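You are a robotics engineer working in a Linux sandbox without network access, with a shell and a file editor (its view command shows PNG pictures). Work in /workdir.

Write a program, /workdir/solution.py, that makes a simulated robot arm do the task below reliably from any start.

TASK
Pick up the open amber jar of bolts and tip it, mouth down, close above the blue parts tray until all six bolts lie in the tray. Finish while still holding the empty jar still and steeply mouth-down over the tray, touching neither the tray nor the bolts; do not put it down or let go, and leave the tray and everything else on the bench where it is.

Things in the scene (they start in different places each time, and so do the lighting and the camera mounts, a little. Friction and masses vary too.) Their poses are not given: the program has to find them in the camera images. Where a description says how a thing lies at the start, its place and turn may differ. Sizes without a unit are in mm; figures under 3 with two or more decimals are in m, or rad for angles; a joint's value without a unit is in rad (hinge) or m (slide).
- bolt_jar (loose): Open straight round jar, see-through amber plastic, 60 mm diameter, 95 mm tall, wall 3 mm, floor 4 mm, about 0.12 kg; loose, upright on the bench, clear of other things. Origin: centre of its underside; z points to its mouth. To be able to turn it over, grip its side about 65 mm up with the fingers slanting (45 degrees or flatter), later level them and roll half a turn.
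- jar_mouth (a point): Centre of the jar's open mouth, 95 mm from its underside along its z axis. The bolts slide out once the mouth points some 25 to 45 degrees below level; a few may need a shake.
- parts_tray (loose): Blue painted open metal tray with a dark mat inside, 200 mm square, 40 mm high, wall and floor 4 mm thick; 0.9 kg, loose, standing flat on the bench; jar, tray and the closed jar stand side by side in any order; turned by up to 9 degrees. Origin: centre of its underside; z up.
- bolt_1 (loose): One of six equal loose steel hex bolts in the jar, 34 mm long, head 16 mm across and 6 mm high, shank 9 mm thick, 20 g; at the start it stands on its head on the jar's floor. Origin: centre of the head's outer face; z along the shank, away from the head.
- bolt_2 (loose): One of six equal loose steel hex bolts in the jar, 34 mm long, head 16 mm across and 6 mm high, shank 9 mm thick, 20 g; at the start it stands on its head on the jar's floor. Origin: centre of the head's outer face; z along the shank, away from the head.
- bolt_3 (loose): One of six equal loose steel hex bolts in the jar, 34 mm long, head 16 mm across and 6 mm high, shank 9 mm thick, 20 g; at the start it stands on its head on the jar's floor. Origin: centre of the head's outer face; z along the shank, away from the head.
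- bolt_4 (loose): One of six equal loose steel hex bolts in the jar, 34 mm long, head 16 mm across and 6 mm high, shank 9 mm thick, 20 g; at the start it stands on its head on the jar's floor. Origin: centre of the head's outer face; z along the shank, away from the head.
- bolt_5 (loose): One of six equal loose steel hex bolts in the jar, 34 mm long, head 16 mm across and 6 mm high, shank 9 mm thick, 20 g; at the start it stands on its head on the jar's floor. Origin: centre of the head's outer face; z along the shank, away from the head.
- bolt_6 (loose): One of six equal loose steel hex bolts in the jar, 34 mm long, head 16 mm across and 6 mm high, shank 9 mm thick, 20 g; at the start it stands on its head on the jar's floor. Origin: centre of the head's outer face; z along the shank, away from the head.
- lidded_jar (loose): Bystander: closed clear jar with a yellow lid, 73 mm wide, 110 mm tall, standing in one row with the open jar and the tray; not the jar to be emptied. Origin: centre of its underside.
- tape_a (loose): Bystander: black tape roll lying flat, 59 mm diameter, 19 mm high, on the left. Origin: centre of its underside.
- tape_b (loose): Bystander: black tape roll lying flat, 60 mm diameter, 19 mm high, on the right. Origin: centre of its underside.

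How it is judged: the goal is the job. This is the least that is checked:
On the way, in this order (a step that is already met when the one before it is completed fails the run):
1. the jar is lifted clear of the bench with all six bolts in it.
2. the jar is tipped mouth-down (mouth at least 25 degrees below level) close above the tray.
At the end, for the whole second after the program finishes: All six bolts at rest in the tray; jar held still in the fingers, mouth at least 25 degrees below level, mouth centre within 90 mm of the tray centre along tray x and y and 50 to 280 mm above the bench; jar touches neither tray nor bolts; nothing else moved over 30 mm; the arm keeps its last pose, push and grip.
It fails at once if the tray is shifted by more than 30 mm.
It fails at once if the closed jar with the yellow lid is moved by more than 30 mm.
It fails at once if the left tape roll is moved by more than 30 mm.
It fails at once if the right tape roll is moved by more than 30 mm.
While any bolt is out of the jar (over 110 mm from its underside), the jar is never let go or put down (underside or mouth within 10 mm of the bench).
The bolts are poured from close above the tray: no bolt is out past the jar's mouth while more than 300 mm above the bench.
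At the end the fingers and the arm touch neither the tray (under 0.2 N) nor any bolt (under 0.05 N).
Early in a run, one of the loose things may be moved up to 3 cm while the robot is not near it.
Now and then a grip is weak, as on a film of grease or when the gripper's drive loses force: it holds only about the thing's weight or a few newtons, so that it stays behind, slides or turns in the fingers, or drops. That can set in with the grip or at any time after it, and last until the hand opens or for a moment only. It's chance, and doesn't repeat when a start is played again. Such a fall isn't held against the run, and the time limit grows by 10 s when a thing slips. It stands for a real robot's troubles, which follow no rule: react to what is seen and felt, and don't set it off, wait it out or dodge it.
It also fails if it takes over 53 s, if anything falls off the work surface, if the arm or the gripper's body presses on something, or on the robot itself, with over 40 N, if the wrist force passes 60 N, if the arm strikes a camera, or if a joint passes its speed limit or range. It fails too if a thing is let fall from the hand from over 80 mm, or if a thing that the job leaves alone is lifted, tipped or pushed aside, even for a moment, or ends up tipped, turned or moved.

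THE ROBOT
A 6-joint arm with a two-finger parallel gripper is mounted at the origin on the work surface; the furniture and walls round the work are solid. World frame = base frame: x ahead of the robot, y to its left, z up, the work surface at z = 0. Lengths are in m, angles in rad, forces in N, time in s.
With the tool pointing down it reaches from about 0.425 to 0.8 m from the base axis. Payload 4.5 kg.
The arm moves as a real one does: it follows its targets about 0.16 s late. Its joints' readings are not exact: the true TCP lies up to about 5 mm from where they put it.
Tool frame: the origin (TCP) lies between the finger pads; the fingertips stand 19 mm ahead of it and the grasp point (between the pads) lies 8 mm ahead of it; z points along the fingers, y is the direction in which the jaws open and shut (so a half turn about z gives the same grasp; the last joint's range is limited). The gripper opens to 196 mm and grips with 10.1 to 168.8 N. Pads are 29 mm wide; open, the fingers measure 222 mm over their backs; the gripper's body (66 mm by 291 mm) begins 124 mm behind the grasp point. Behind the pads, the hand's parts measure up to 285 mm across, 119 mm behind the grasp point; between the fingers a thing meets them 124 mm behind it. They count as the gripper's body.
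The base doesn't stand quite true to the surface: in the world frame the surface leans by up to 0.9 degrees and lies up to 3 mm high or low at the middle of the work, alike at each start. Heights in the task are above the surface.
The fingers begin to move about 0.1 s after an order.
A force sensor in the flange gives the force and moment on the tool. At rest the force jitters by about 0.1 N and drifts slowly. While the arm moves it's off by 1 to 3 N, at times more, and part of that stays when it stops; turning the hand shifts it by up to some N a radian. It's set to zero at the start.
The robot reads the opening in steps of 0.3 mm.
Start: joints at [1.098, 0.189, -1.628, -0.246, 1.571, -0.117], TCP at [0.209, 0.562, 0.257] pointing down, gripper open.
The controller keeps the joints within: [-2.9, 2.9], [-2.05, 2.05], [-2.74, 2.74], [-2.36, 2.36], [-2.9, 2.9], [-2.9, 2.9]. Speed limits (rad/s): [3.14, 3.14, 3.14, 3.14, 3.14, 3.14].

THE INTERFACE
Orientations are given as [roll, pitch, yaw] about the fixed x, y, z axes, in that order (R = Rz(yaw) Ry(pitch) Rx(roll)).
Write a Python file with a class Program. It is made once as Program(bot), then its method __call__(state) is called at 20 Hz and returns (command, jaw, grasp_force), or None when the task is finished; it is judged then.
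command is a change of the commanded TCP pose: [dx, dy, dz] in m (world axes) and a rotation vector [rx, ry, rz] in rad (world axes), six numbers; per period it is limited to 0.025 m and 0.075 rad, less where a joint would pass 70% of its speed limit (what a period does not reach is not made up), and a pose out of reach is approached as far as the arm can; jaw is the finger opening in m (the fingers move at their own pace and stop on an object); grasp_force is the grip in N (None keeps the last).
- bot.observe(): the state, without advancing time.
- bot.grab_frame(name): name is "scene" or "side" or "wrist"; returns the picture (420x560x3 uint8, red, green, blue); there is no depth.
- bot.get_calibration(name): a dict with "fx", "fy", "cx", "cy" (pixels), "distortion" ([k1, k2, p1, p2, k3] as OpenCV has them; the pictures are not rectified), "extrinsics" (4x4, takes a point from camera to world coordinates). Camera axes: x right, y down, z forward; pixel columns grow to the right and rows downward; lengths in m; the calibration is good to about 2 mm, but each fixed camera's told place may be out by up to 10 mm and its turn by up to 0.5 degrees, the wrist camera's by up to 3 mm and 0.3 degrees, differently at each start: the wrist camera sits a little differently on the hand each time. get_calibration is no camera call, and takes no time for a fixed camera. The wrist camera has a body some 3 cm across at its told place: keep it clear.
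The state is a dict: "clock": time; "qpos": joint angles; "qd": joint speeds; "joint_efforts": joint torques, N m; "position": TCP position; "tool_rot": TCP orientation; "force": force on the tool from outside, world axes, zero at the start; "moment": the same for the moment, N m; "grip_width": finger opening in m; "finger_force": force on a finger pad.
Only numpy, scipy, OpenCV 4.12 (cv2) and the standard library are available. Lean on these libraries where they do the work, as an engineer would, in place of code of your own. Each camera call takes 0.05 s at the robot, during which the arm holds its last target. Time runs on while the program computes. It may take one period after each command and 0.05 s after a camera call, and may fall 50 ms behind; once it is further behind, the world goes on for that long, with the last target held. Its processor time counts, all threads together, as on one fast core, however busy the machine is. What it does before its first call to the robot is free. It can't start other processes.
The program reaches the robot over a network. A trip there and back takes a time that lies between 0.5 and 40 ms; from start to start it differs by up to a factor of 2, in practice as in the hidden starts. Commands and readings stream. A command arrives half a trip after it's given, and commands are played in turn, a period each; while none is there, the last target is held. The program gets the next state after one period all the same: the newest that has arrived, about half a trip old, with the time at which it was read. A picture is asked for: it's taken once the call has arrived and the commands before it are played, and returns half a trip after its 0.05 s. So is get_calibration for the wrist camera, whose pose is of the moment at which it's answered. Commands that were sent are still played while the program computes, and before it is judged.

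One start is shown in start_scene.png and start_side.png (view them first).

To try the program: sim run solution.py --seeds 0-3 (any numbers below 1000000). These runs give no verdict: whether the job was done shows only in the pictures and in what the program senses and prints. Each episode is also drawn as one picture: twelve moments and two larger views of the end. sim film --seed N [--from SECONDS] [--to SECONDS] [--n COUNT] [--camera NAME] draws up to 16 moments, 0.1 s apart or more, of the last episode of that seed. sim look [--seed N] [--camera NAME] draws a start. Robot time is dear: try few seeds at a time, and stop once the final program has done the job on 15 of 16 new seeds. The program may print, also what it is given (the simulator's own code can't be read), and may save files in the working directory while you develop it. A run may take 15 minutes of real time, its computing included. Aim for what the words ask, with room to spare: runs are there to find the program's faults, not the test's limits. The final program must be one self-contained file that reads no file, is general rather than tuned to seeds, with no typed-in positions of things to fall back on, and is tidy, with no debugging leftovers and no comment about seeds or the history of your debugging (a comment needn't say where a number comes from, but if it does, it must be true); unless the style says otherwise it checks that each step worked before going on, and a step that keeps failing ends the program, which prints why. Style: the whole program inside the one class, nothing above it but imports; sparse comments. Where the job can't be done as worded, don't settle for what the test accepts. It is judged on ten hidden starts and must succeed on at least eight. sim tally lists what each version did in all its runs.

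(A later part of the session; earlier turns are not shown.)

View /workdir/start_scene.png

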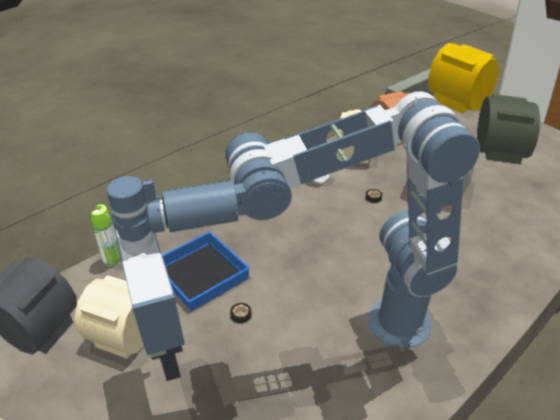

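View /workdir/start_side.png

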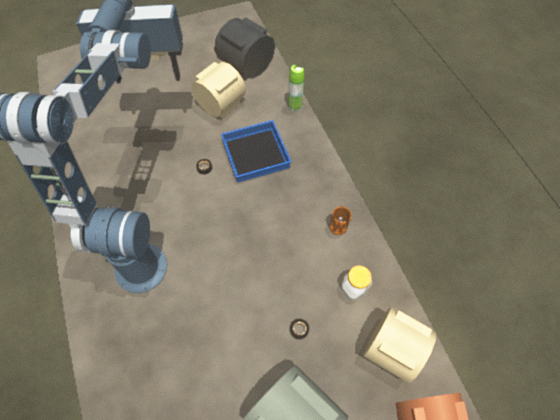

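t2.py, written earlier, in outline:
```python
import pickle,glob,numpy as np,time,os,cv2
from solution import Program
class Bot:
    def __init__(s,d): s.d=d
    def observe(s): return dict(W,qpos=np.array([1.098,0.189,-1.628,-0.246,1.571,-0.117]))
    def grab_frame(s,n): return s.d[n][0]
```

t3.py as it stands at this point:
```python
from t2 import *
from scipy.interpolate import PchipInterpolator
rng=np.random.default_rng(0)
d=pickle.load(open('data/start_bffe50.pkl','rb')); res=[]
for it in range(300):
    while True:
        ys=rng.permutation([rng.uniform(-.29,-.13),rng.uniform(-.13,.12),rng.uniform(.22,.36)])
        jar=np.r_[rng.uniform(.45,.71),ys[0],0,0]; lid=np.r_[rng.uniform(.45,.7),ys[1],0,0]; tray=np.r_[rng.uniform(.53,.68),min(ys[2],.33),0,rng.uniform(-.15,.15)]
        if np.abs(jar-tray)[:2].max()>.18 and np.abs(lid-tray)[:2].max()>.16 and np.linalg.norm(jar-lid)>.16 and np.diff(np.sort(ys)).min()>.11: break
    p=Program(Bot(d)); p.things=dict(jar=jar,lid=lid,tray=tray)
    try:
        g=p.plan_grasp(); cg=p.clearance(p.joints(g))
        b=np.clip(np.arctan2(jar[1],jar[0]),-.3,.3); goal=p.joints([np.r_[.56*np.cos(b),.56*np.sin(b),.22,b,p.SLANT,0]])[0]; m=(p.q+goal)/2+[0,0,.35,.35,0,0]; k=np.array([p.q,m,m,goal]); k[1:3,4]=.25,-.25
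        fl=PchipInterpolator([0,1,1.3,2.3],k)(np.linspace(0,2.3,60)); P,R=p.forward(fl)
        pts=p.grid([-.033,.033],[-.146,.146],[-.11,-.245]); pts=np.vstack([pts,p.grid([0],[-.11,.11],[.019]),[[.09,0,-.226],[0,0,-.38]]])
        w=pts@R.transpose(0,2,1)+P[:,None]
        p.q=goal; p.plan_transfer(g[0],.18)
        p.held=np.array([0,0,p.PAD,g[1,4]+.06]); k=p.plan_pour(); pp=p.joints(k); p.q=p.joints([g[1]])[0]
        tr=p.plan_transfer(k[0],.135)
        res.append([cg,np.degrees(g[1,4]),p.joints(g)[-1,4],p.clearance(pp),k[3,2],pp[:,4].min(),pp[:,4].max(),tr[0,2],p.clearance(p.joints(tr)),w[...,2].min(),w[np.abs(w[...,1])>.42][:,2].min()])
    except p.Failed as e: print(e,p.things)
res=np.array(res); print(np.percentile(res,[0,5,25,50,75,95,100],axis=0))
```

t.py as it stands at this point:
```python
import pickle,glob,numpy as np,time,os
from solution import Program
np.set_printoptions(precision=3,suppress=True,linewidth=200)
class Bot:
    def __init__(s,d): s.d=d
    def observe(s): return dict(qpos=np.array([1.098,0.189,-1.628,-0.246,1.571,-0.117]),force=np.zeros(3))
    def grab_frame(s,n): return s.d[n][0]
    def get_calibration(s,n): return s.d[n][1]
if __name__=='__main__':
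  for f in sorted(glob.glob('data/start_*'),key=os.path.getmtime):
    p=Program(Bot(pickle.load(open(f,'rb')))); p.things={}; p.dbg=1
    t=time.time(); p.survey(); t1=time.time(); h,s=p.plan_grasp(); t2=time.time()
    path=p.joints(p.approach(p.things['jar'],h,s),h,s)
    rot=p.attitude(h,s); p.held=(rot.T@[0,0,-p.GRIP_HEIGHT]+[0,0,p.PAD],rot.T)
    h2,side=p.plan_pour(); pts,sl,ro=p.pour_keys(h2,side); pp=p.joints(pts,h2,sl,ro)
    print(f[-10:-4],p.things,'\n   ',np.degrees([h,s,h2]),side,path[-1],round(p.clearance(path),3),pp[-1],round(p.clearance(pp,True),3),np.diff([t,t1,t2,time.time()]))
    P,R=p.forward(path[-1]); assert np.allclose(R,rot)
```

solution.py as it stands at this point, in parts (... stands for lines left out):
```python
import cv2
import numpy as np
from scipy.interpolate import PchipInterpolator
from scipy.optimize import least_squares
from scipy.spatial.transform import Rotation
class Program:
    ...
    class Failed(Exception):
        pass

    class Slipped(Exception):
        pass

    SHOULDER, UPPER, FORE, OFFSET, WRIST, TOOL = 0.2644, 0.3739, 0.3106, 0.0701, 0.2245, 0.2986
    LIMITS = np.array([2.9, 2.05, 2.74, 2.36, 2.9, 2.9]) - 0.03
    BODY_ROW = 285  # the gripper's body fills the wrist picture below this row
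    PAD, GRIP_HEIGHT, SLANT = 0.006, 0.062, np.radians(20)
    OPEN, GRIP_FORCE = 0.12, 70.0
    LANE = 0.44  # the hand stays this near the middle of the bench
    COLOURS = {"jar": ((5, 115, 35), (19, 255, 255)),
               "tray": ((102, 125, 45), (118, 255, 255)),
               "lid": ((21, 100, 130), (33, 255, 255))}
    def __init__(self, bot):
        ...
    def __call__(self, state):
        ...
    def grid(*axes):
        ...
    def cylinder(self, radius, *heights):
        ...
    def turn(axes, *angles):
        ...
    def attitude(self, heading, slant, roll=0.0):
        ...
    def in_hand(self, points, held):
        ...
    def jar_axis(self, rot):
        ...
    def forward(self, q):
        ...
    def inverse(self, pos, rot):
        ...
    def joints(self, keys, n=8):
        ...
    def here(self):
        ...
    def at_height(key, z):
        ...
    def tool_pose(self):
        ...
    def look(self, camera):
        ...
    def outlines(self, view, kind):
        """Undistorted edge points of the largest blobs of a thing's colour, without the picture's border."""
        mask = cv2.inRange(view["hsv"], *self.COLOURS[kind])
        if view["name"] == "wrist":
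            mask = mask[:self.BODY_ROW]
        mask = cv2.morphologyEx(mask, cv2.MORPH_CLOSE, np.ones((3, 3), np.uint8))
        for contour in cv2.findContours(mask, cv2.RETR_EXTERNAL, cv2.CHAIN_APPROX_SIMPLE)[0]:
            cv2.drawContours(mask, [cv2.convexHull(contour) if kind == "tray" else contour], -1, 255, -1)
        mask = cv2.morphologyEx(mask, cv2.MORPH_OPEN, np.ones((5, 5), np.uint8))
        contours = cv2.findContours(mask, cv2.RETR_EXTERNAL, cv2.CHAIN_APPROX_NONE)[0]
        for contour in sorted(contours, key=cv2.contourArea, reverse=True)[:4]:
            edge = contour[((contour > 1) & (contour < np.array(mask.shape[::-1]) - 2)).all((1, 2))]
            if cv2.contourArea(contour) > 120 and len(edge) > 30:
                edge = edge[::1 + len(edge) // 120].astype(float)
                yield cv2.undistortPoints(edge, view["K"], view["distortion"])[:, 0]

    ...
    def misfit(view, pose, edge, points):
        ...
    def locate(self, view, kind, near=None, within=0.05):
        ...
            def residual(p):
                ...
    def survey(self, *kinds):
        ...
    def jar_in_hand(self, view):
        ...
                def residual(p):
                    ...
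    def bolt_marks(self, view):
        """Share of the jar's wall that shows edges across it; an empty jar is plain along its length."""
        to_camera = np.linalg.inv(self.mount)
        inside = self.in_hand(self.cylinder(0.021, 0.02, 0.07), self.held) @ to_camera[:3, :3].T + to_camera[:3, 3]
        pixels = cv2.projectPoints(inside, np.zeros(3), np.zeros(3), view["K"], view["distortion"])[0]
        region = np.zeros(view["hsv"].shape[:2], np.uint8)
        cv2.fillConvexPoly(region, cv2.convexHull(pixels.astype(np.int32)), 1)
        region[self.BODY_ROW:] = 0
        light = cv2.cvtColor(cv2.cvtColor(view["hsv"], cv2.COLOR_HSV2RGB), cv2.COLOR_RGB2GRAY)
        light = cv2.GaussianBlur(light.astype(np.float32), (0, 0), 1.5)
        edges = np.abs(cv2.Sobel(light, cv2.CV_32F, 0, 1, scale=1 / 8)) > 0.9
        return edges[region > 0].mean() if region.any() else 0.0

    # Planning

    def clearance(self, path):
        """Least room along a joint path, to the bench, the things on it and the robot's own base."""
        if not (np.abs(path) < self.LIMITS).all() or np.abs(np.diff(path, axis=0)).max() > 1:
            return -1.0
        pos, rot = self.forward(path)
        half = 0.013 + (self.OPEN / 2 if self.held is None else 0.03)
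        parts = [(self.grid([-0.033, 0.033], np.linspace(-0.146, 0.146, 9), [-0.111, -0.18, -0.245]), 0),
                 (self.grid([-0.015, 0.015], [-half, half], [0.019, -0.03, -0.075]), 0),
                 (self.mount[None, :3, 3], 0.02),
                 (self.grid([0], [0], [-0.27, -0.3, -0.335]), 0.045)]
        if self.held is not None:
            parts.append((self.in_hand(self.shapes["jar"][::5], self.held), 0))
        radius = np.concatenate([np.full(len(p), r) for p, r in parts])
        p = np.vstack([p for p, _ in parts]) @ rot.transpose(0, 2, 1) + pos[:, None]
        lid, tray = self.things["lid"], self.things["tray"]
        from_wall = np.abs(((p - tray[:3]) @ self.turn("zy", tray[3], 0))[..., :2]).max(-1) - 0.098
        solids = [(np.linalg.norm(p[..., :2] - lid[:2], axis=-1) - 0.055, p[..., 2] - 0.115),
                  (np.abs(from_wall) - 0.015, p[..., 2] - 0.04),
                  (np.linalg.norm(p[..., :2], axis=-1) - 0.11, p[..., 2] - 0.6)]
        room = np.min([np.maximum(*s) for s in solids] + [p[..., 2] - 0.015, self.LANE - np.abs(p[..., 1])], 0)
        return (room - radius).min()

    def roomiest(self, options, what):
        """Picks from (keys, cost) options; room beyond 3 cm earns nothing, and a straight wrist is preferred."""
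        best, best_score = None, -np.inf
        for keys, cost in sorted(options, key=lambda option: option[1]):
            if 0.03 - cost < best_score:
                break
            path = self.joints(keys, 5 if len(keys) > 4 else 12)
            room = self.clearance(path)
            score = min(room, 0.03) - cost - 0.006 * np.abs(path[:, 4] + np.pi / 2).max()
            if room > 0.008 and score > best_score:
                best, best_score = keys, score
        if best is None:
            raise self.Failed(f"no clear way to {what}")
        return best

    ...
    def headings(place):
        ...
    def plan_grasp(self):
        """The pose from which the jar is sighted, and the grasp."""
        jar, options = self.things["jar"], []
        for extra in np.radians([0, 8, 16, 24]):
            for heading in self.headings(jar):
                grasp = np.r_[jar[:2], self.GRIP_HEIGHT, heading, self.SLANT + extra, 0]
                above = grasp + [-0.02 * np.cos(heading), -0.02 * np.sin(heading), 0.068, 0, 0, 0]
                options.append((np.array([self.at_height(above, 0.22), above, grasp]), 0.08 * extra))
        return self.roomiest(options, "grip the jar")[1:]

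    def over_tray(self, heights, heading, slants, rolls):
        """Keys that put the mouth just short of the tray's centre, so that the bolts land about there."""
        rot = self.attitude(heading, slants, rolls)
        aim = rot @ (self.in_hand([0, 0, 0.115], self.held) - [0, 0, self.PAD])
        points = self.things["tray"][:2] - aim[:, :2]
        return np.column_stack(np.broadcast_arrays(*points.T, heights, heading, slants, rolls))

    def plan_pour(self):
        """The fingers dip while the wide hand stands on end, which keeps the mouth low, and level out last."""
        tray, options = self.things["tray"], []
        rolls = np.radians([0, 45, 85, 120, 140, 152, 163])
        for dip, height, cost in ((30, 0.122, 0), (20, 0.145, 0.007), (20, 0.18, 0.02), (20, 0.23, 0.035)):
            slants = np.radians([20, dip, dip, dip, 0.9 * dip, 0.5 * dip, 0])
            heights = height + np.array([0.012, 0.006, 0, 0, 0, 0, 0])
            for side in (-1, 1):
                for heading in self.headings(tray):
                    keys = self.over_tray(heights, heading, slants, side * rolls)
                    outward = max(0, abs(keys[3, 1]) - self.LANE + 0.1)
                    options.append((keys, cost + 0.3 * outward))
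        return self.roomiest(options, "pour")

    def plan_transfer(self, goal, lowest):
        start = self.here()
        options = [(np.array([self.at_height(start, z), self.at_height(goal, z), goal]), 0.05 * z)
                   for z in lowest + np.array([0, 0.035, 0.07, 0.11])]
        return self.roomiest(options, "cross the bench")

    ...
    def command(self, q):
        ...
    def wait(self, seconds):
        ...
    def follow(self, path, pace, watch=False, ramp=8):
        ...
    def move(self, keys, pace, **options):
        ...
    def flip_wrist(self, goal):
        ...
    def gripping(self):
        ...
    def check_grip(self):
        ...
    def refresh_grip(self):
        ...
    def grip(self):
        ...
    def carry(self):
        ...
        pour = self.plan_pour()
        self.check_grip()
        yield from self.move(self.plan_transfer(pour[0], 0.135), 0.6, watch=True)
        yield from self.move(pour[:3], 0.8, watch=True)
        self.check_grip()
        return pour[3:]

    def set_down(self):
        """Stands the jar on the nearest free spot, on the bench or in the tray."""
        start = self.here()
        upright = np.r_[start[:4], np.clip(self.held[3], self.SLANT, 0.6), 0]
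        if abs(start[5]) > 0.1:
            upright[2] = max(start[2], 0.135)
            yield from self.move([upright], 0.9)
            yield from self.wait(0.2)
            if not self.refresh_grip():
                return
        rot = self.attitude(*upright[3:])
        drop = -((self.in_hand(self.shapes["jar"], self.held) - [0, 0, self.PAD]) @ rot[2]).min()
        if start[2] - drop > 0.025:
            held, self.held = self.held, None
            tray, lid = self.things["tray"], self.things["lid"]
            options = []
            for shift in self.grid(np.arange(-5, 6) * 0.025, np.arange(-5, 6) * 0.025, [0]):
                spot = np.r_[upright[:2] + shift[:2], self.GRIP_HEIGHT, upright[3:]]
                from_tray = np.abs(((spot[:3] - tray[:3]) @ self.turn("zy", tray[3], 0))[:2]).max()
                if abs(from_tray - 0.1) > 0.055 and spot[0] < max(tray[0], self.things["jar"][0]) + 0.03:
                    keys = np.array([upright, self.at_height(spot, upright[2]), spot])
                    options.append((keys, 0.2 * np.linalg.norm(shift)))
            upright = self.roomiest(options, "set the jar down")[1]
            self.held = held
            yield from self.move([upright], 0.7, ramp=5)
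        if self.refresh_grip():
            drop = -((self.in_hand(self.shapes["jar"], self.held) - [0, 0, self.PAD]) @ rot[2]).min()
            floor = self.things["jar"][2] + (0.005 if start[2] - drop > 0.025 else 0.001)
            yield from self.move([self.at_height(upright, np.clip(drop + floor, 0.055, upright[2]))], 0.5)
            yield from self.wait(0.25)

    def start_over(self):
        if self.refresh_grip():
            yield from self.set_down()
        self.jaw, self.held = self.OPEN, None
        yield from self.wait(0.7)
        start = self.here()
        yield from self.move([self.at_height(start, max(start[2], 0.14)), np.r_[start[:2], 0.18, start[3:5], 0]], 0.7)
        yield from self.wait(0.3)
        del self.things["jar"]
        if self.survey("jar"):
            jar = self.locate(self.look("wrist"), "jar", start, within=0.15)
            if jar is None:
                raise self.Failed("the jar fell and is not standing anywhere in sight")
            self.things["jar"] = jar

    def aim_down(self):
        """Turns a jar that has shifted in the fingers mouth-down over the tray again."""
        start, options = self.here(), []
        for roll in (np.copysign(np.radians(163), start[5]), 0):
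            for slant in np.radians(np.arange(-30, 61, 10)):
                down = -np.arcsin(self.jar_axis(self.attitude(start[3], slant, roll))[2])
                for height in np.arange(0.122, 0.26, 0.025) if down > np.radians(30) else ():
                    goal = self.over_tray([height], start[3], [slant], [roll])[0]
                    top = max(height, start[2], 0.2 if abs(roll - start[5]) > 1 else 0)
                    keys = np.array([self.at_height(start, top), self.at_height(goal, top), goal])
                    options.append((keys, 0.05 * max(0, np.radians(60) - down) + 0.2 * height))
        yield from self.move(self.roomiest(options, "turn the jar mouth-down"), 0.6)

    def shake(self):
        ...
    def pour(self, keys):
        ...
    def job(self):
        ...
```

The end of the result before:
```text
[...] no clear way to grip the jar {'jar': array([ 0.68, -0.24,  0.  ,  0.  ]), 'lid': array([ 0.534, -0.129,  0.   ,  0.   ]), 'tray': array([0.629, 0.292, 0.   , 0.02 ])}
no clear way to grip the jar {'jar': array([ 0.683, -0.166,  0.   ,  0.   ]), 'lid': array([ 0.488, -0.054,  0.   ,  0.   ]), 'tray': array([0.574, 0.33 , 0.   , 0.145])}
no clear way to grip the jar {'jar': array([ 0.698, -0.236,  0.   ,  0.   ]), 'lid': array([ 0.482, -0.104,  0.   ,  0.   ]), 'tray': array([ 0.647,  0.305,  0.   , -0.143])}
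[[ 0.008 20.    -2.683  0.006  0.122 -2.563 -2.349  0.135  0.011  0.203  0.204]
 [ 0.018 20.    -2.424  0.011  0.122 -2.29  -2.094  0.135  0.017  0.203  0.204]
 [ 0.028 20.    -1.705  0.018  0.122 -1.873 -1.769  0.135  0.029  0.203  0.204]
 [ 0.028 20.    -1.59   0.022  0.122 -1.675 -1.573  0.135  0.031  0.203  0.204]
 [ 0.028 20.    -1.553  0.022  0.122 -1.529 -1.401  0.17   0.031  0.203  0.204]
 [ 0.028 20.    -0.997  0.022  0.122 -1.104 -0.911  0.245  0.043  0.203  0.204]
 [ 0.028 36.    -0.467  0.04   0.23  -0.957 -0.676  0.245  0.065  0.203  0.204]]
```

```bash
cd /workdir; sim run dev.py --seeds 1-6
cat > ends.py <<'E'
import pickle,sys,numpy as np,cv2
from solution import Program
rows=[]
def proj(v,P):
    T=np.linalg.inv(v['pose']); return cv2.projectPoints(np.array([P],float),cv2.Rodrigues(T[:3,:3])[0],T[:3,3],v['K'],v['distortion'])[0].ravel().astype(int)
for i in sys.argv[1:]:
    V,S=pickle.load(open(f'data/run_{i}.pkl','rb')); r=[]
    for v in V[-5:]:
        im=cv2.cvtColor(v['hsv'],cv2.COLOR_HSV2BGR)
        if v['name']=='wrist': im=im[20:320,115:415]
        else:
            u,w=proj(v,v['things']['tray'][:3]+[0,0,.03]); h=75 if v is not V[-1] and v is not V[-2] else 60
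            im=cv2.resize(cv2.getRectSubPix(im,(2*h,2*h),(float(u),float(w))),(300,300),interpolation=cv2.INTER_CUBIC)
        r.append(im.copy())
    cv2.putText(r[0],i,(5,290),0,.7,(255,255,255),2); rows.append(np.hstack(r))
cv2.imwrite('pics/ends.png',np.vstack(rows))
E
```

```text
seed 1: ran (23.72 s, 0.18 s of it while the program computed)
  peaks (forces smoothed over 0.04 s; joint_speed as a share of its limit): {'wrist_N': 5.14, 'joint_speed': 0.44}
  printed:
    id f058c9
    Jar empty; mouth 60 degrees down, 93 mm up, 10 mm from the tray's centre
    end at 18.8
seed 2: ran (24.76 s, 0.18 s of it while the program computed)
  peaks (forces smoothed over 0.04 s; joint_speed as a share of its limit): {'wrist_N': 5.5, 'joint_speed': 0.5}
  printed:
    id dbf3de
    Jar empty; mouth 61 degrees down, 92 mm up, 14 mm from the tray's centre
    end at 19.8
seed 3: ran (23.57 s, 0.06 s of it while the program computed)
  peaks (forces smoothed over 0.04 s; joint_speed as a share of its limit): {'wrist_N': 5.36, 'joint_speed': 0.44}
  printed:
    id 8f6194
    Jar empty; mouth 60 degrees down, 94 mm up, 10 mm from the tray's centre
    end at 18.5
seed 4: ran (24.23 s, 0.1 s of it while the program computed)
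  peaks (forces smoothed over 0.04 s; joint_speed as a share of its limit): {'wrist_N': 5.65, 'joint_speed': 0.5}
  printed:
    id 70a6a0
    Jar empty; mouth 61 degrees down, 92 mm up, 10 mm from the tray's centre
    end at 19.3
seed 5: ran (23.32 s, 0.17 s of it while the program computed)
  peaks (forces smoothed over 0.04 s; joint_speed as a share of its limit): {'wrist_N': 5.61, 'joint_speed': 0.46}
  printed:
    id fbe554
    Jar empty; mouth 59 degrees down, 93 mm up, 10 mm from the tray's centre
    end at 18.3
seed 6: ran (23.07 s, 0.18 s of it while the program computed)
  peaks (forces smoothed over 0.04 s; joint_speed as a share of its limit): {'wrist_N': 5.49, 'joint_speed': 0.46}
  printed:
    id 33cc85
    Jar empty; mouth 62 degrees down, 92 mm up, 10 mm from the tray's centre
    end at 18.0
seed 1 drawn, picture: /workdir/pics/film_22_1.png
seed 2 drawn, picture: /workdir/pics/film_22_2.png
seed 3 drawn, picture: /workdir/pics/film_22_3.png
seed 4 drawn, picture: /workdir/pics/film_22_4.png
seed 5 drawn, picture: /workdir/pics/film_22_5.png
seed 6 drawn, picture: /workdir/pics/film_22_6.png
6 run
```

```bash
cd /workdir; python3 ends.py f058c9 dbf3de 8f6194 70a6a0 fbe554 33cc85
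cat > seen.py <<'E'
import pickle,sys,numpy as np
from t2 import *
for i in sys.argv[1:]:
    V,S=pickle.load(open(f'data/run_{i}.pkl','rb'))
    W=[v for v in V if 'seen' in v]; A=np.array([v['seen'] for v in W if v['seen'] is not None])
    p=Program(Bot(pickle.load(open('data/start_bffe50.pkl','rb')))); p.mount=W[0]['mount']; p.held=A[0]
    print(i,len(W),len(A),A[0],A.min(0)-A[0],A.max(0)-A[0],np.array([p.bolt_marks(v) for v in W]).round(2))
E
python3 seen.py f058c9 dbf3de 8f6194 70a6a0 fbe554 33cc85
```

View /workdir/pics/ends.png

```text
f058c9 18 18 [-0.001 -0.002 -0.     0.445] [-0.001 -0.    -0.001 -0.02 ] [0.001 0.    0.001 0.013] [0.04 0.04 0.04 0.04 0.04 0.04 0.04 0.05 0.05 0.05 0.05 0.06 0.05 0.04 0.06 0.07 0.07 0.  ]
dbf3de 20 19 [-0.001  0.001 -0.001  0.453] [-0.    -0.001 -0.001 -0.048] [0.    0.    0.002 0.008] [0.05 0.05 0.05 0.05 0.05 0.05 0.05 0.05 0.04 0.04 0.04 0.04 0.03 0.04 0.04 0.07 0.11 0.11 0.13 0.  ]
8f6194 16 16 [-0.     0.     0.001  0.45 ] [-0.    -0.    -0.002 -0.021] [0.001 0.    0.    0.029] [0.1  0.09 0.1  0.1  0.09 0.1  0.1  0.11 0.12 0.12 0.09 0.08 0.08 0.08 0.09 0.  ]
70a6a0 19 19 [-0.001  0.     0.001  0.425] [-0.    -0.    -0.002 -0.016] [0.    0.    0.    0.025] [0.1  0.1  0.1  0.1  0.1  0.1  0.1  0.11 0.11 0.11 0.1  0.1  0.11 0.08 0.08 0.08 0.08 0.08 0.  ]
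fbe554 16 15 [-0.001  0.001 -0.001  0.457] [-0.001 -0.001 -0.    -0.063] [0.    0.    0.002 0.065] [0.13 0.13 0.12 0.12 0.12 0.11 0.13 0.13 0.14 0.13 0.1  0.09 0.1  0.1  0.1  0.  ]
33cc85 16 16 [-0.001  0.001  0.002  0.418] [-0.    -0.    -0.001 -0.026] [0.001 0.    0.    0.022] [0.09 0.09 0.08 0.09 0.09 0.09 0.09 0.1  0.1  0.1  0.08 0.07 0.07 0.07 0.07 0.  ]
```

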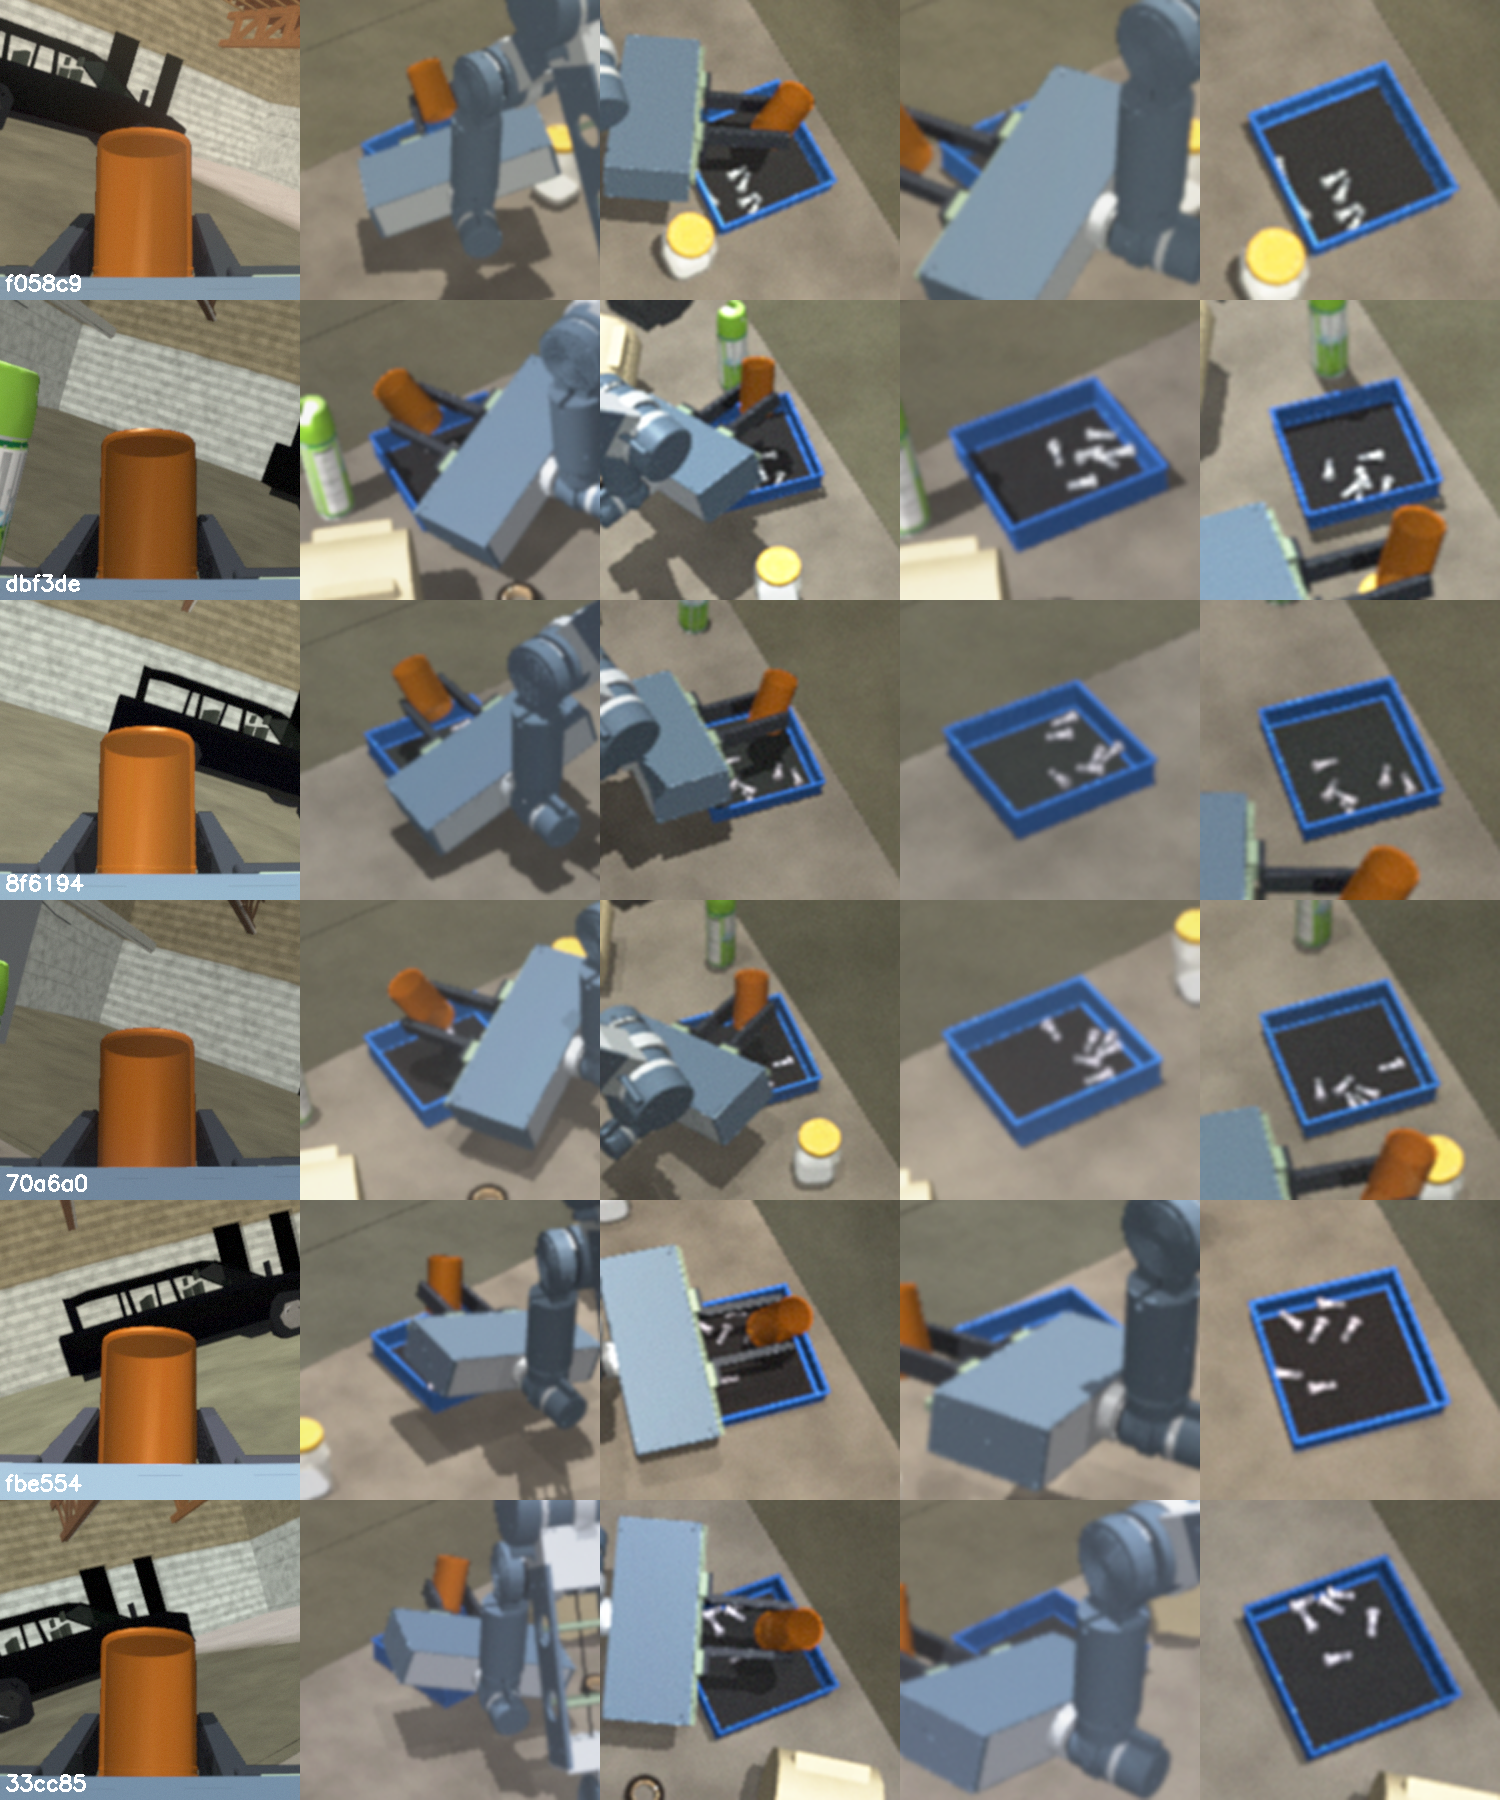

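```bash
cd /workdir; cat > b.py <<'E'
import pickle,sys,numpy as np
from t2 import *
for row in (285,272,260,245):
  print(row)
  for i in "f058c9 dbf3de 8f6194 70a6a0 fbe554 33cc85".split():
    V,S=pickle.load(open(f'data/run_{i}.pkl','rb'))
    W=[v for v in V if 'seen' in v]
    p=Program(Bot(pickle.load(open('data/start_bffe50.pkl','rb')))); p.mount=W[0]['mount']; p.held=np.array([0,0,.006,.349]); p.BODY_ROW=row
    R=[p.jar_in_hand(v) for v in W]; A=np.array([r for r in R if r is not None])
    print(i,len(W),len(A),A[0],A.min(0)-A[0],A.max(0)-A[0])
    if row==285:
        for v,r in zip(W,R):
            if r is None or abs(r[3]-A[0,3])>.06:
                im=cv2.cvtColor(v['hsv'],cv2.COLOR_HSV2BGR); m=cv2.inRange(v['hsv'],*p.COLOURS['jar']); globals().setdefault('bad',[]).append(np.vstack([im[100:310,150:380],cv2.cvtColor(m,8)[100:310,150:380]]))
cv2.imwrite('pics/m.png',cv2.resize(np.hstack(bad),None,fx=1.5,fy=1.5))
E
python3 b.py
```

View /workdir/pics/m.png

```text
285
f058c9 18 18 [-0.001 -0.002 -0.     0.445] [-0.001 -0.    -0.001 -0.021] [0.001 0.    0.001 0.013]
dbf3de 20 19 [-0.001  0.001 -0.001  0.453] [-0.001 -0.001 -0.001 -0.049] [0.    0.    0.003 0.007]
8f6194 16 16 [-0.     0.     0.001  0.45 ] [-0.    -0.    -0.002 -0.022] [0.001 0.    0.    0.027]
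70a6a0 19 19 [-0.001  0.     0.001  0.425] [-0.    -0.    -0.002 -0.017] [0.    0.    0.    0.024]
fbe554 16 15 [-0.001  0.001 -0.001  0.457] [-0.001 -0.001  0.    -0.064] [0.    0.    0.002 0.065]
33cc85 16 16 [-0.001  0.001  0.002  0.418] [-0.    -0.    -0.001 -0.026] [0.001 0.    0.    0.022]
272
f058c9 18 18 [-0.001 -0.002  0.     0.438] [-0.001 -0.    -0.001 -0.019] [0.001 0.    0.001 0.019]
dbf3de 20 19 [-0.001  0.001 -0.001  0.446] [-0.001 -0.001 -0.001 -0.056] [0.    0.    0.002 0.012]
8f6194 16 16 [-0.     0.     0.001  0.442] [-0.    -0.    -0.003 -0.014] [0.001 0.    0.    0.029]
70a6a0 19 19 [-0.001  0.     0.001  0.425] [-0.    -0.    -0.002 -0.021] [0.    0.001 0.    0.026]
fbe554 16 16 [-0.001  0.001  0.     0.438] [-0.001 -0.001 -0.001 -0.068] [0.001 0.    0.004 0.063]
33cc85 16 16 [-0.001  0.001  0.002  0.416] [-0.    -0.    -0.001 -0.025] [0.001 0.    0.    0.026]
260
f058c9 18 18 [-0.001 -0.002  0.     0.431] [-0.001 -0.    -0.001 -0.027] [0.001 0.    0.002 0.019]
dbf3de 20 19 [-0.001  0.001 -0.001  0.437] [-0.001 -0.001 -0.001 -0.06 ] [0.    0.    0.002 0.016]
8f6194 16 16 [-0.     0.     0.002  0.437] [-0.    -0.    -0.004 -0.022] [0.001 0.    0.    0.031]
70a6a0 19 19 [-0.001  0.     0.002  0.417] [-0.    -0.    -0.002 -0.028] [0.    0.001 0.    0.029]
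fbe554 16 16 [-0.001  0.001  0.001  0.422] [-0.001 -0.001 -0.001 -0.061] [0.001 0.    0.002 0.066]
33cc85 16 16 [-0.001  0.001  0.002  0.414] [-0.    -0.    -0.001 -0.034] [0.001 0.    0.001 0.025]
245
f058c9 18 18 [-0.001 -0.002  0.001  0.419] [-0.001 -0.    -0.001 -0.037] [0.001 0.    0.003 0.019]
dbf3de 20 20 [-0.001  0.002  0.     0.426] [-0.    -0.001 -0.002 -0.072] [0.    0.    0.004 0.023]
8f6194 16 16 [-0.     0.     0.003  0.419] [-0.    -0.    -0.004 -0.024] [0.001 0.    0.    0.036]
70a6a0 19 19 [-0.001  0.     0.003  0.405] [-0.    -0.    -0.002 -0.036] [0.    0.001 0.001 0.03 ]
fbe554 16 16 [-0.001  0.001  0.002  0.407] [-0.001 -0.001 -0.002 -0.06 ] [0.001 0.    0.002 0.058]
33cc85 16 16 [-0.001  0.001  0.003  0.406] [-0.    -0.    -0.002 -0.04 ] [0.001 0.    0.001 0.027]
```

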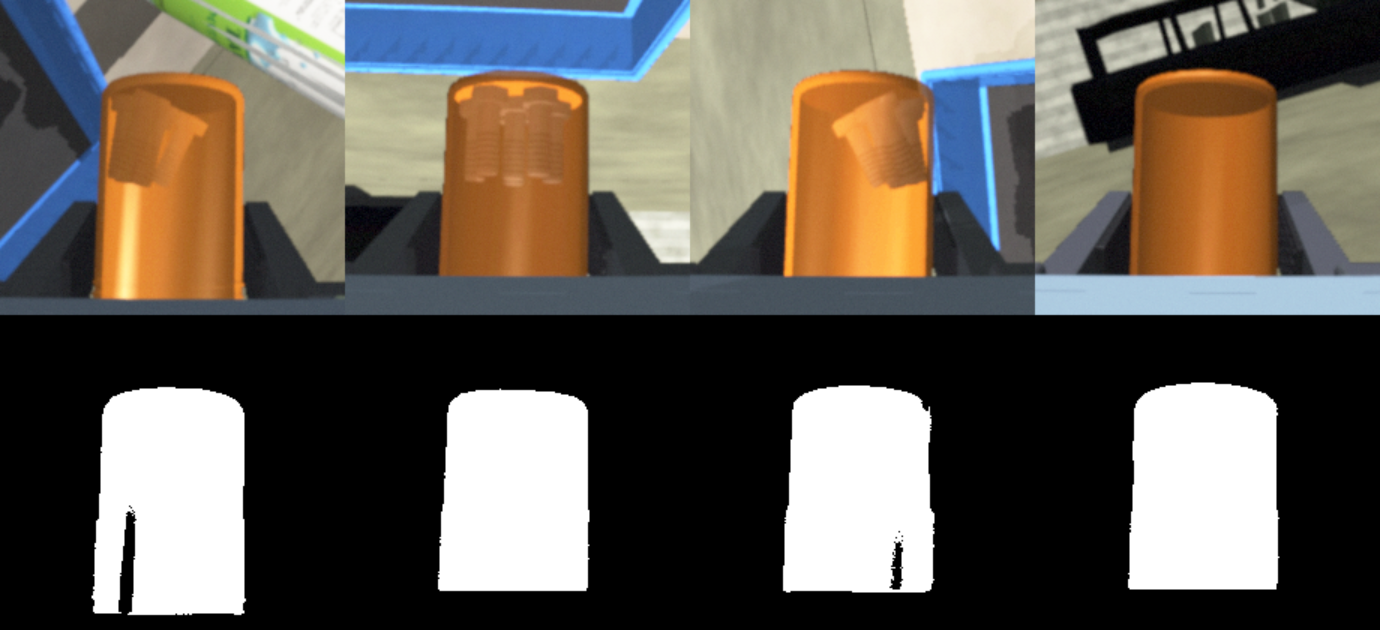

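```bash
cd /workdir; python3 - <<'E'
s=open('solution.py').read()
s=s.replace("BODY_ROW = 285  # the gripper's body fills the wrist picture below this row","BODY_ROW = 268  # below this row the gripper's body may hide the wrist camera's view")
s=s.replace('''        if view["name"] == "wrist":
            mask = mask[:self.BODY_ROW]
        mask = cv2.morphologyEx(mask, cv2.MORPH_CLOSE, np.ones((3, 3), np.uint8))
''','''        glint = 3
        if view["name"] == "wrist":
            mask, glint = mask[:self.BODY_ROW], 15
        mask = cv2.morphologyEx(mask, cv2.MORPH_CLOSE, np.ones((3, glint), np.uint8))
''')
s=s.replace("[0, 0, 0.115], self.held","[0, 0, 0.13], self.held")
s=s.replace("""outward = max(0, abs(keys[3, 1]) - self.LANE + 0.1)
                    options.append((keys, cost + 0.3 * outward))""","""outward = max(0, abs(keys[3, 1]) - self.LANE + 0.13)
                    options.append((keys, cost + 0.5 * outward))""")
old=s[s.index("    def set_down("):s.index("    def start_over")]
new='''    def hang(self, key):
        """How far the jar reaches below the point between the pads."""
        return -((self.in_hand(self.shapes["jar"], self.held) - [0, 0, self.PAD]) @ self.attitude(*key[3:])[2]).min()

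    def free_spot(self, upright):
        tray, options = self.things["tray"], []
        for shift in self.grid(np.arange(-6, 7) * 0.02, np.arange(-6, 7) * 0.02, [0]):
            spot = upright + np.r_[shift, 0, 0, 0]
            from_tray = np.abs(((spot[:3] - tray[:3]) @ self.turn("zy", tray[3], 0))[:2]).max()
            if abs(from_tray - 0.1) > 0.06 and spot[0] < max(tray[0], self.things["jar"][0]) + 0.03:
                keys = np.array([upright, spot, self.at_height(spot, self.GRIP_HEIGHT + 0.005)])
                options.append((keys, 0.2 * np.linalg.norm(shift)))
        return self.roomiest(options, "set the jar down", holding=False)[1]

    def set_down(self):
        """Stands the jar on the nearest free spot, on the bench or in the tray."""
        key = self.here()
        gap = 0.001
        if np.linalg.norm(key[:2] - self.things["jar"][:2]) > 0.02:
            key[4:] = np.clip(self.held[3], self.SLANT, 0.6), 0
            key[2] = max(key[2], self.hang(key) + 0.06)
            spot = self.free_spot(key)
            yield from self.move([key, spot], 0.9, ramp=5)
            key, gap = spot, 0.008
            if not self.refresh_grip():
                return
        height = np.clip(self.things["jar"][2] + gap + self.hang(key), 0.055, key[2])
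        yield from self.move([self.at_height(key, height)], 0.6)
        yield from self.wait(0.2)

'''
s=s.replace(old,new)
s=s.replace("def clearance(self, path):","def clearance(self, path, holding):")
s=s.replace("(self.OPEN / 2 if self.held is None else 0.03)","(0.03 if holding else self.OPEN / 2)").replace("        if self.held is not None:\n            parts","        if holding:\n            parts")
s=s.replace("def roomiest(self, options, what):","def roomiest(self, options, what, holding):").replace("self.clearance(path)","self.clearance(path, holding)")
s=s.replace('"grip the jar")','"grip the jar", holding=False)').replace('options, "pour")','options, "pour", holding=True)').replace('"cross the bench")','"cross the bench", holding=self.held is not None)').replace('"turn the jar mouth-down")','"turn the jar mouth-down", holding=True)')
s=s.replace("> 0.02:\n                trouble","> 0.004:\n                trouble").replace("1 / 8)) > 0.9","1 / 8)) > 0.7")
open('solution.py','w').write(s)
for f in ('t2.py','t3.py'):
    t=open(f).read().replace("p.clearance(p.joints(g))","p.clearance(p.joints(g),False)").replace("p.clearance(pp)","p.clearance(pp,True)").replace("p.clearance(p.joints(tr))","p.clearance(p.joints(tr),True)"); open(f,'w').write(t)
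E
cat > b.py <<'E'
import pickle,sys,numpy as np
from t2 import *
for i in sys.argv[1:]:
    V,S=pickle.load(open(f'data/run_{i}.pkl','rb'))
    W=[v for v in V if 'seen' in v]
    p=Program(Bot(pickle.load(open('data/start_bffe50.pkl','rb')))); p.mount=W[0]['mount']; p.held=np.array([0,0,.006,.349])
    R=[p.jar_in_hand(v) for v in W]; A=np.array([r for r in R if r is not None]); p.held=A[0]
    print(i,len(W),len(A),A[0],A.min(0)-A[0],A.max(0)-A[0],np.array([p.bolt_marks(v) for v in V if v['name']=='wrist'][-8:]).round(4).tolist())
E
python3 b.py f058c9 dbf3de 8f6194 70a6a0 fbe554 33cc85; python3 t3.py | tail -7; python3 t2.py | head -24 | grep -v jar
cat > inject.py <<'E'

_Logged = Program
class Program(_Logged):
    PLAN = {'8dde25':'stay','b05d47':'carry','67626c':'roll','5516c5':'end','747c08':'drop','bffe50':'drive'}
    def __call__(self, state):
        mode=self.PLAN.get(self._id); state=dict(state)
        n=self.__dict__.setdefault('_n',0); k=self.here() if self.q[4]<-0.4 else None
        armed=self.held is not None and k is not None and n==0 and not self.__dict__.get('_done')
        far=armed and np.linalg.norm(k[:2]-self.things['jar'][:2])
        if armed and {'stay':True,'carry':far>.05,'drop':far>.05,'drive':far>.1,'roll':abs(k[5])>.6,'end':abs(k[5])>2.8}[mode]:
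            self._n=n={'stay':99,'carry':1,'drop':99,'drive':99,'roll':2,'end':2}[mode]; self._done=True; print('inject',mode,state['clock'])
        if n and mode=='stay': state['finger_force']=70.
        r=super().__call__(state)
        if n and r is not None:
            self._n=0 if r[1]>.1 else n-1
            if r[1]<.1: r=(r[0],r[1],10.1) if mode=='drive' else (r[0],.0615,r[2])
        return r
E
cat solution.py tail.py inject.py > inj.py; sim run inj.py --seeds 7-11; sim run inj.py --seeds 0
```

```text
f058c9 18 18 [-0.001 -0.002  0.     0.438] [-0.001 -0.    -0.001 -0.027] [0.001 0.    0.002 0.018] [0.0781, 0.0666, 0.0846, 0.0897, 0.0872, 0.0, 0.0, 0.0]
dbf3de 20 20 [-0.001  0.001 -0.001  0.448] [-0.    -0.001 -0.001 -0.064] [0.    0.    0.002 0.012] [0.0575, 0.1014, 0.1624, 0.1636, 0.1824, 0.0, 0.0, 0.0]
8f6194 16 16 [-0.     0.     0.001  0.447] [-0.    -0.    -0.003 -0.022] [0.001 0.    0.    0.027] [0.1216, 0.1137, 0.1117, 0.11, 0.1121, 0.0004, 0.0, 0.0]
70a6a0 19 19 [-0.001  0.     0.001  0.423] [-0.001 -0.    -0.002 -0.022] [0.    0.001 0.    0.023] [0.1041, 0.1075, 0.1093, 0.1136, 0.1174, 0.0, 0.0, 0.0]
fbe554 16 16 [-0.001  0.001 -0.     0.445] [-0.001 -0.001 -0.001 -0.065] [0.001 0.    0.002 0.053] [0.125, 0.1149, 0.1349, 0.1381, 0.1335, 0.0, 0.0, 0.0]
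33cc85 16 16 [-0.001  0.001  0.002  0.418] [-0.    -0.    -0.001 -0.035] [0.001 0.    0.001 0.024] [0.1061, 0.0881, 0.088, 0.0933, 0.091, 0.0, 0.0, 0.0]
[[ 0.008 20.    -2.683  0.006  0.122 -2.41  -2.251  0.135  0.011  0.203  0.204]
 [ 0.018 20.    -2.424  0.011  0.122 -2.264 -2.081  0.135  0.017  0.203  0.204]
 [ 0.028 20.    -1.705  0.017  0.122 -1.87  -1.738  0.135  0.028  0.203  0.204]
 [ 0.028 20.    -1.59   0.018  0.122 -1.612 -1.446  0.135  0.031  0.203  0.204]
 [ 0.028 20.    -1.553  0.022  0.122 -1.408 -1.231  0.17   0.031  0.203  0.204]
 [ 0.028 20.    -0.997  0.022  0.139 -1.119 -0.888  0.245  0.045  0.203  0.204]
 [ 0.028 36.    -0.467  0.039  0.23  -0.976 -0.706  0.245  0.063  0.203  0.204]]
    [ 0.581 -0.226  0.062 -0.161  0.349  0.   ] 0.028 [ 0.692  0.241  0.122  0.108  0.524 -2.094] [ 0.42   0.629 -1.73   0.783 -1.259 -2.845] 0.012 (np.float64(0.20500000000000002), np.float64(0.013467204994093207)) [0.225 0.026 0.084 0.011]
    [0.584 0.341 0.062 0.633 0.349 0.   ] 0.028 [ 0.693 -0.115  0.122 -0.634  0.524  2.094] [-0.064  0.579 -1.83   0.732 -1.     2.845] 0.012 (np.float64(0.135), np.float64(0.028006500283168437)) [0.196 0.028 0.187 0.009]
    [ 0.507  0.048  0.062 -0.116  0.349  0.   ] 0.028 [ 0.667  0.309  0.122  0.804  0.524 -2.094] [ 0.084  0.607 -1.774  0.761 -2.292 -2.845] 0.014 (np.float64(0.135), np.float64(0.03299999999999995)) [0.198 0.025 0.081 0.009]
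    [0.499 0.36  0.062 1.044 0.349 0.   ] 0.028 [0.667 0.16  0.122 0.456 0.524 2.094] [-0.209  0.542 -1.902  0.697 -2.236  2.845] 0.022 (np.float64(0.135), np.float64(0.032999999999999856)) [0.185 0.025 0.129 0.01 ]
    [0.543 0.073 0.062 0.763 0.349 0.   ] 0.02 [ 0.62  -0.183  0.122 -0.708  0.524 -2.094] [-0.046  0.556 -1.875  0.711 -0.909 -2.845] 0.022 (np.float64(0.135), np.float64(0.0329999999999999)) [0.204 0.047 0.124 0.011]
    [ 0.698  0.002  0.062 -0.102  0.349  0.   ] 0.028 [ 0.692 -0.231  0.122 -0.095  0.524  2.094] [-0.726  0.623 -1.742  0.777 -2.202  2.845] 0.017 (np.float64(0.135), np.float64(0.02156271528335002)) [0.247 0.022 0.089 0.011]
    [ 0.646 -0.207  0.062 -0.101  0.349  0.   ] 0.028 [0.649 0.284 0.122 0.433 0.524 2.094] [ 0.122  0.534 -1.918  0.689 -1.882  2.845] 0.023 (np.float64(0.245), np.float64(0.03268560503792196)) [0.227 0.024 0.142 0.011]
    [0.56  0.049 0.062 0.087 0.349 0.   ] 0.028 [ 0.594  0.214  0.122  0.132  0.524 -2.094] [ 0.444  0.445 -2.091  0.605 -1.259 -2.845] 0.017 (np.float64(0.135), np.float64(0.03299999999999997)) [0.161 0.033 0.137 0.008]
    [ 0.602  0.047  0.062 -0.027  0.349  0.   ] 0.028 [ 0.692  0.252  0.122  0.223  0.524 -2.094] [ 0.363  0.607 -1.775  0.76  -1.431 -2.845] 0.015 (np.float64(0.135), np.float64(0.021899195948033856)) [0.178 0.027 0.082 0.011]
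    [ 0.547 -0.14   0.062 -0.356  0.349  0.   ] 0.028 [ 0.673  0.045  0.122 -0.05   0.524 -2.094] [ 0.078  0.492 -2.     0.649 -1.443 -2.845] 0.018 (np.float64(0.135), np.float64(0.028006500283168215)) [0.236 0.029 0.15  0.009]
    [ 0.469  0.102  0.062 -0.1    0.349  0.   ] 0.028 [ 0.678  0.278  0.122  0.365  0.524 -2.094] [ 0.327  0.581 -1.827  0.734 -1.608 -2.845] 0.012 (np.float64(0.135), np.float64(0.02171939685815033)) [0.238 0.027 0.089 0.011]
    [ 0.603 -0.155  0.062 -0.357  0.349  0.   ] 0.028 [0.661 0.166 0.122 0.466 0.524 2.094] [-0.204  0.533 -1.921  0.688 -2.241  2.845] 0.022 (np.float64(0.135), np.float64(0.03299999999999991)) [0.263 0.031 0.148 0.01 ]
seed 7: ran (36.3 s)
  peaks (forces smoothed over 0.04 s; joint_speed as a share of its limit): {'wrist_N': 5.73, 'joint_speed': 0.46}
  printed:
    id 8dde25
    Gripping again at 8.3 s: the fingers press with 8 N at 58 mm
    inject stay 8.5083
    Gripping again at 15.1 s: the jar moved in the fingers
    Traceback (most recent call last):
      File "/workdir/inj.py", line 544, in __call__
        try: r=super().__call__(state)
               ~~~~~~~~~~~~~~~~^^^^^^^
      File "/workdir/inj.py", line 44, in __call__
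        return next(self.steps, None)
      File "/workdir/inj.py", line 518, in job
        yield from self.pour(rest)
      File "/workdir/inj.py", line 483, in pour
        yield from self.aim_down()
      File "/workdir/inj.py", line 458, in aim_down
        goal = self.over_tray([height], start[3], [slant], [roll])[0]
               ~~~~~~~~~~~~~~^^^^^^^^^^^^^^^^^^^^^^^^^^^^^^^^^^^^^
      File "/workdir/inj.py", line 278, in over_tray
        rot = self.attitude(heading, slants, rolls)
      File "/workdir/inj.py", line 65, in attitude
        return self.turn("ZYZ", heading, np.pi / 2 + slant, roll)
                                         ~~~~~~~~~~^~~~~~~
    TypeError: unsupported operand type(s) for +: 'float' and 'list'
    
    end at 31.6
seed 8: ran (44.08 s, 0.06 s of it while the program computed)
  peaks (forces smoothed over 0.04 s; joint_speed as a share of its limit): {'wrist_N': 6.36, 'joint_speed': 0.49}
  printed:
    id b05d47
    inject carry 10.85
    Gripping again at 11.1 s: the fingers press with 0 N at 60 mm
    Gripping again at 18.6 s: the fingers press with 9 N at 58 mm
    Gripping again at 24.3 s: the fingers press with 20 N at 58 mm
    Jar empty; mouth 60 degrees down, 93 mm up, 15 mm from the tray's centre
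    end at 39.2
seed 9: ran (29.27 s, 0.12 s of it while the program computed)
  peaks (forces smoothed over 0.04 s; joint_speed as a share of its limit): {'wrist_N': 15.8, 'joint_speed': 0.45}
  printed:
    id 67626c
    inject roll 12.0417
    Gripping again at 12.2 s: the fingers press with 12 N at 60 mm
    Gripping again at 24.1 s: the jar moved in the fingers
    Stopped: no clear way to set the jar down
    end at 24.1
seed 10: ran (23.43 s, 0.12 s of it while the program computed)
  peaks (forces smoothed over 0.04 s; joint_speed as a share of its limit): {'wrist_N': 5.96, 'joint_speed': 0.46}
  printed:
    id 5516c5
    inject end 17.2917
    Traceback (most recent call last):
      File "/workdir/inj.py", line 544, in __call__
        try: r=super().__call__(state)
               ~~~~~~~~~~~~~~~~^^^^^^^
      File "/workdir/inj.py", line 44, in __call__
        return next(self.steps, None)
      File "/workdir/inj.py", line 518, in job
        yield from self.pour(rest)
      File "/workdir/inj.py", line 483, in pour
        yield from self.aim_down()
      File "/workdir/inj.py", line 458, in aim_down
        goal = self.over_tray([height], start[3], [slant], [roll])[0]
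               ~~~~~~~~~~~~~~^^^^^^^^^^^^^^^^^^^^^^^^^^^^^^^^^^^^^
      File "/workdir/inj.py", line 278, in over_tray
        rot = self.attitude(heading, slants, rolls)
      File "/workdir/inj.py", line 65, in attitude
        return self.turn("ZYZ", heading, np.pi / 2 + slant, roll)
                                         ~~~~~~~~~~^~~~~~~
    TypeError: unsupported operand type(s) for +: 'float' and 'list'
    
    end at 18.4
seed 11: ran (17.85 s, 0.14 s of it while the program computed)
  peaks (forces smoothed over 0.04 s; joint_speed as a share of its limit): {'wrist_N': 5.3, 'joint_speed': 0.49}
  printed:
    id 747c08
    inject drop 9.7917
    Gripping again at 10.0 s: the fingers press with 2 N at 59 mm
    Stopped: the jar fell and is not standing anywhere in sight
    end at 13.3
seed 7 drawn, picture: /workdir/pics/film_27_7.png
seed 8 drawn, picture: /workdir/pics/film_27_8.png
seed 9 drawn, picture: /workdir/pics/film_27_9.png
seed 10 drawn, picture: /workdir/pics/film_27_10.png
seed 11 drawn, picture: /workdir/pics/film_27_11.png
5 run
seed 0: ran (30.84 s)
  peaks (forces smoothed over 0.04 s; joint_speed as a share of its limit): {'wrist_N': 5.39, 'joint_speed': 0.46}
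  printed:
    id bffe50
    inject drive 9.95
    Gripping again at 10.0 s: the fingers press with 10 N at 60 mm
    Jar empty; mouth 60 degrees down, 92 mm up, 17 mm from the tray's centre
    end at 25.9
seed 0 drawn, picture: /workdir/pics/film_28_0.png
1 run
```

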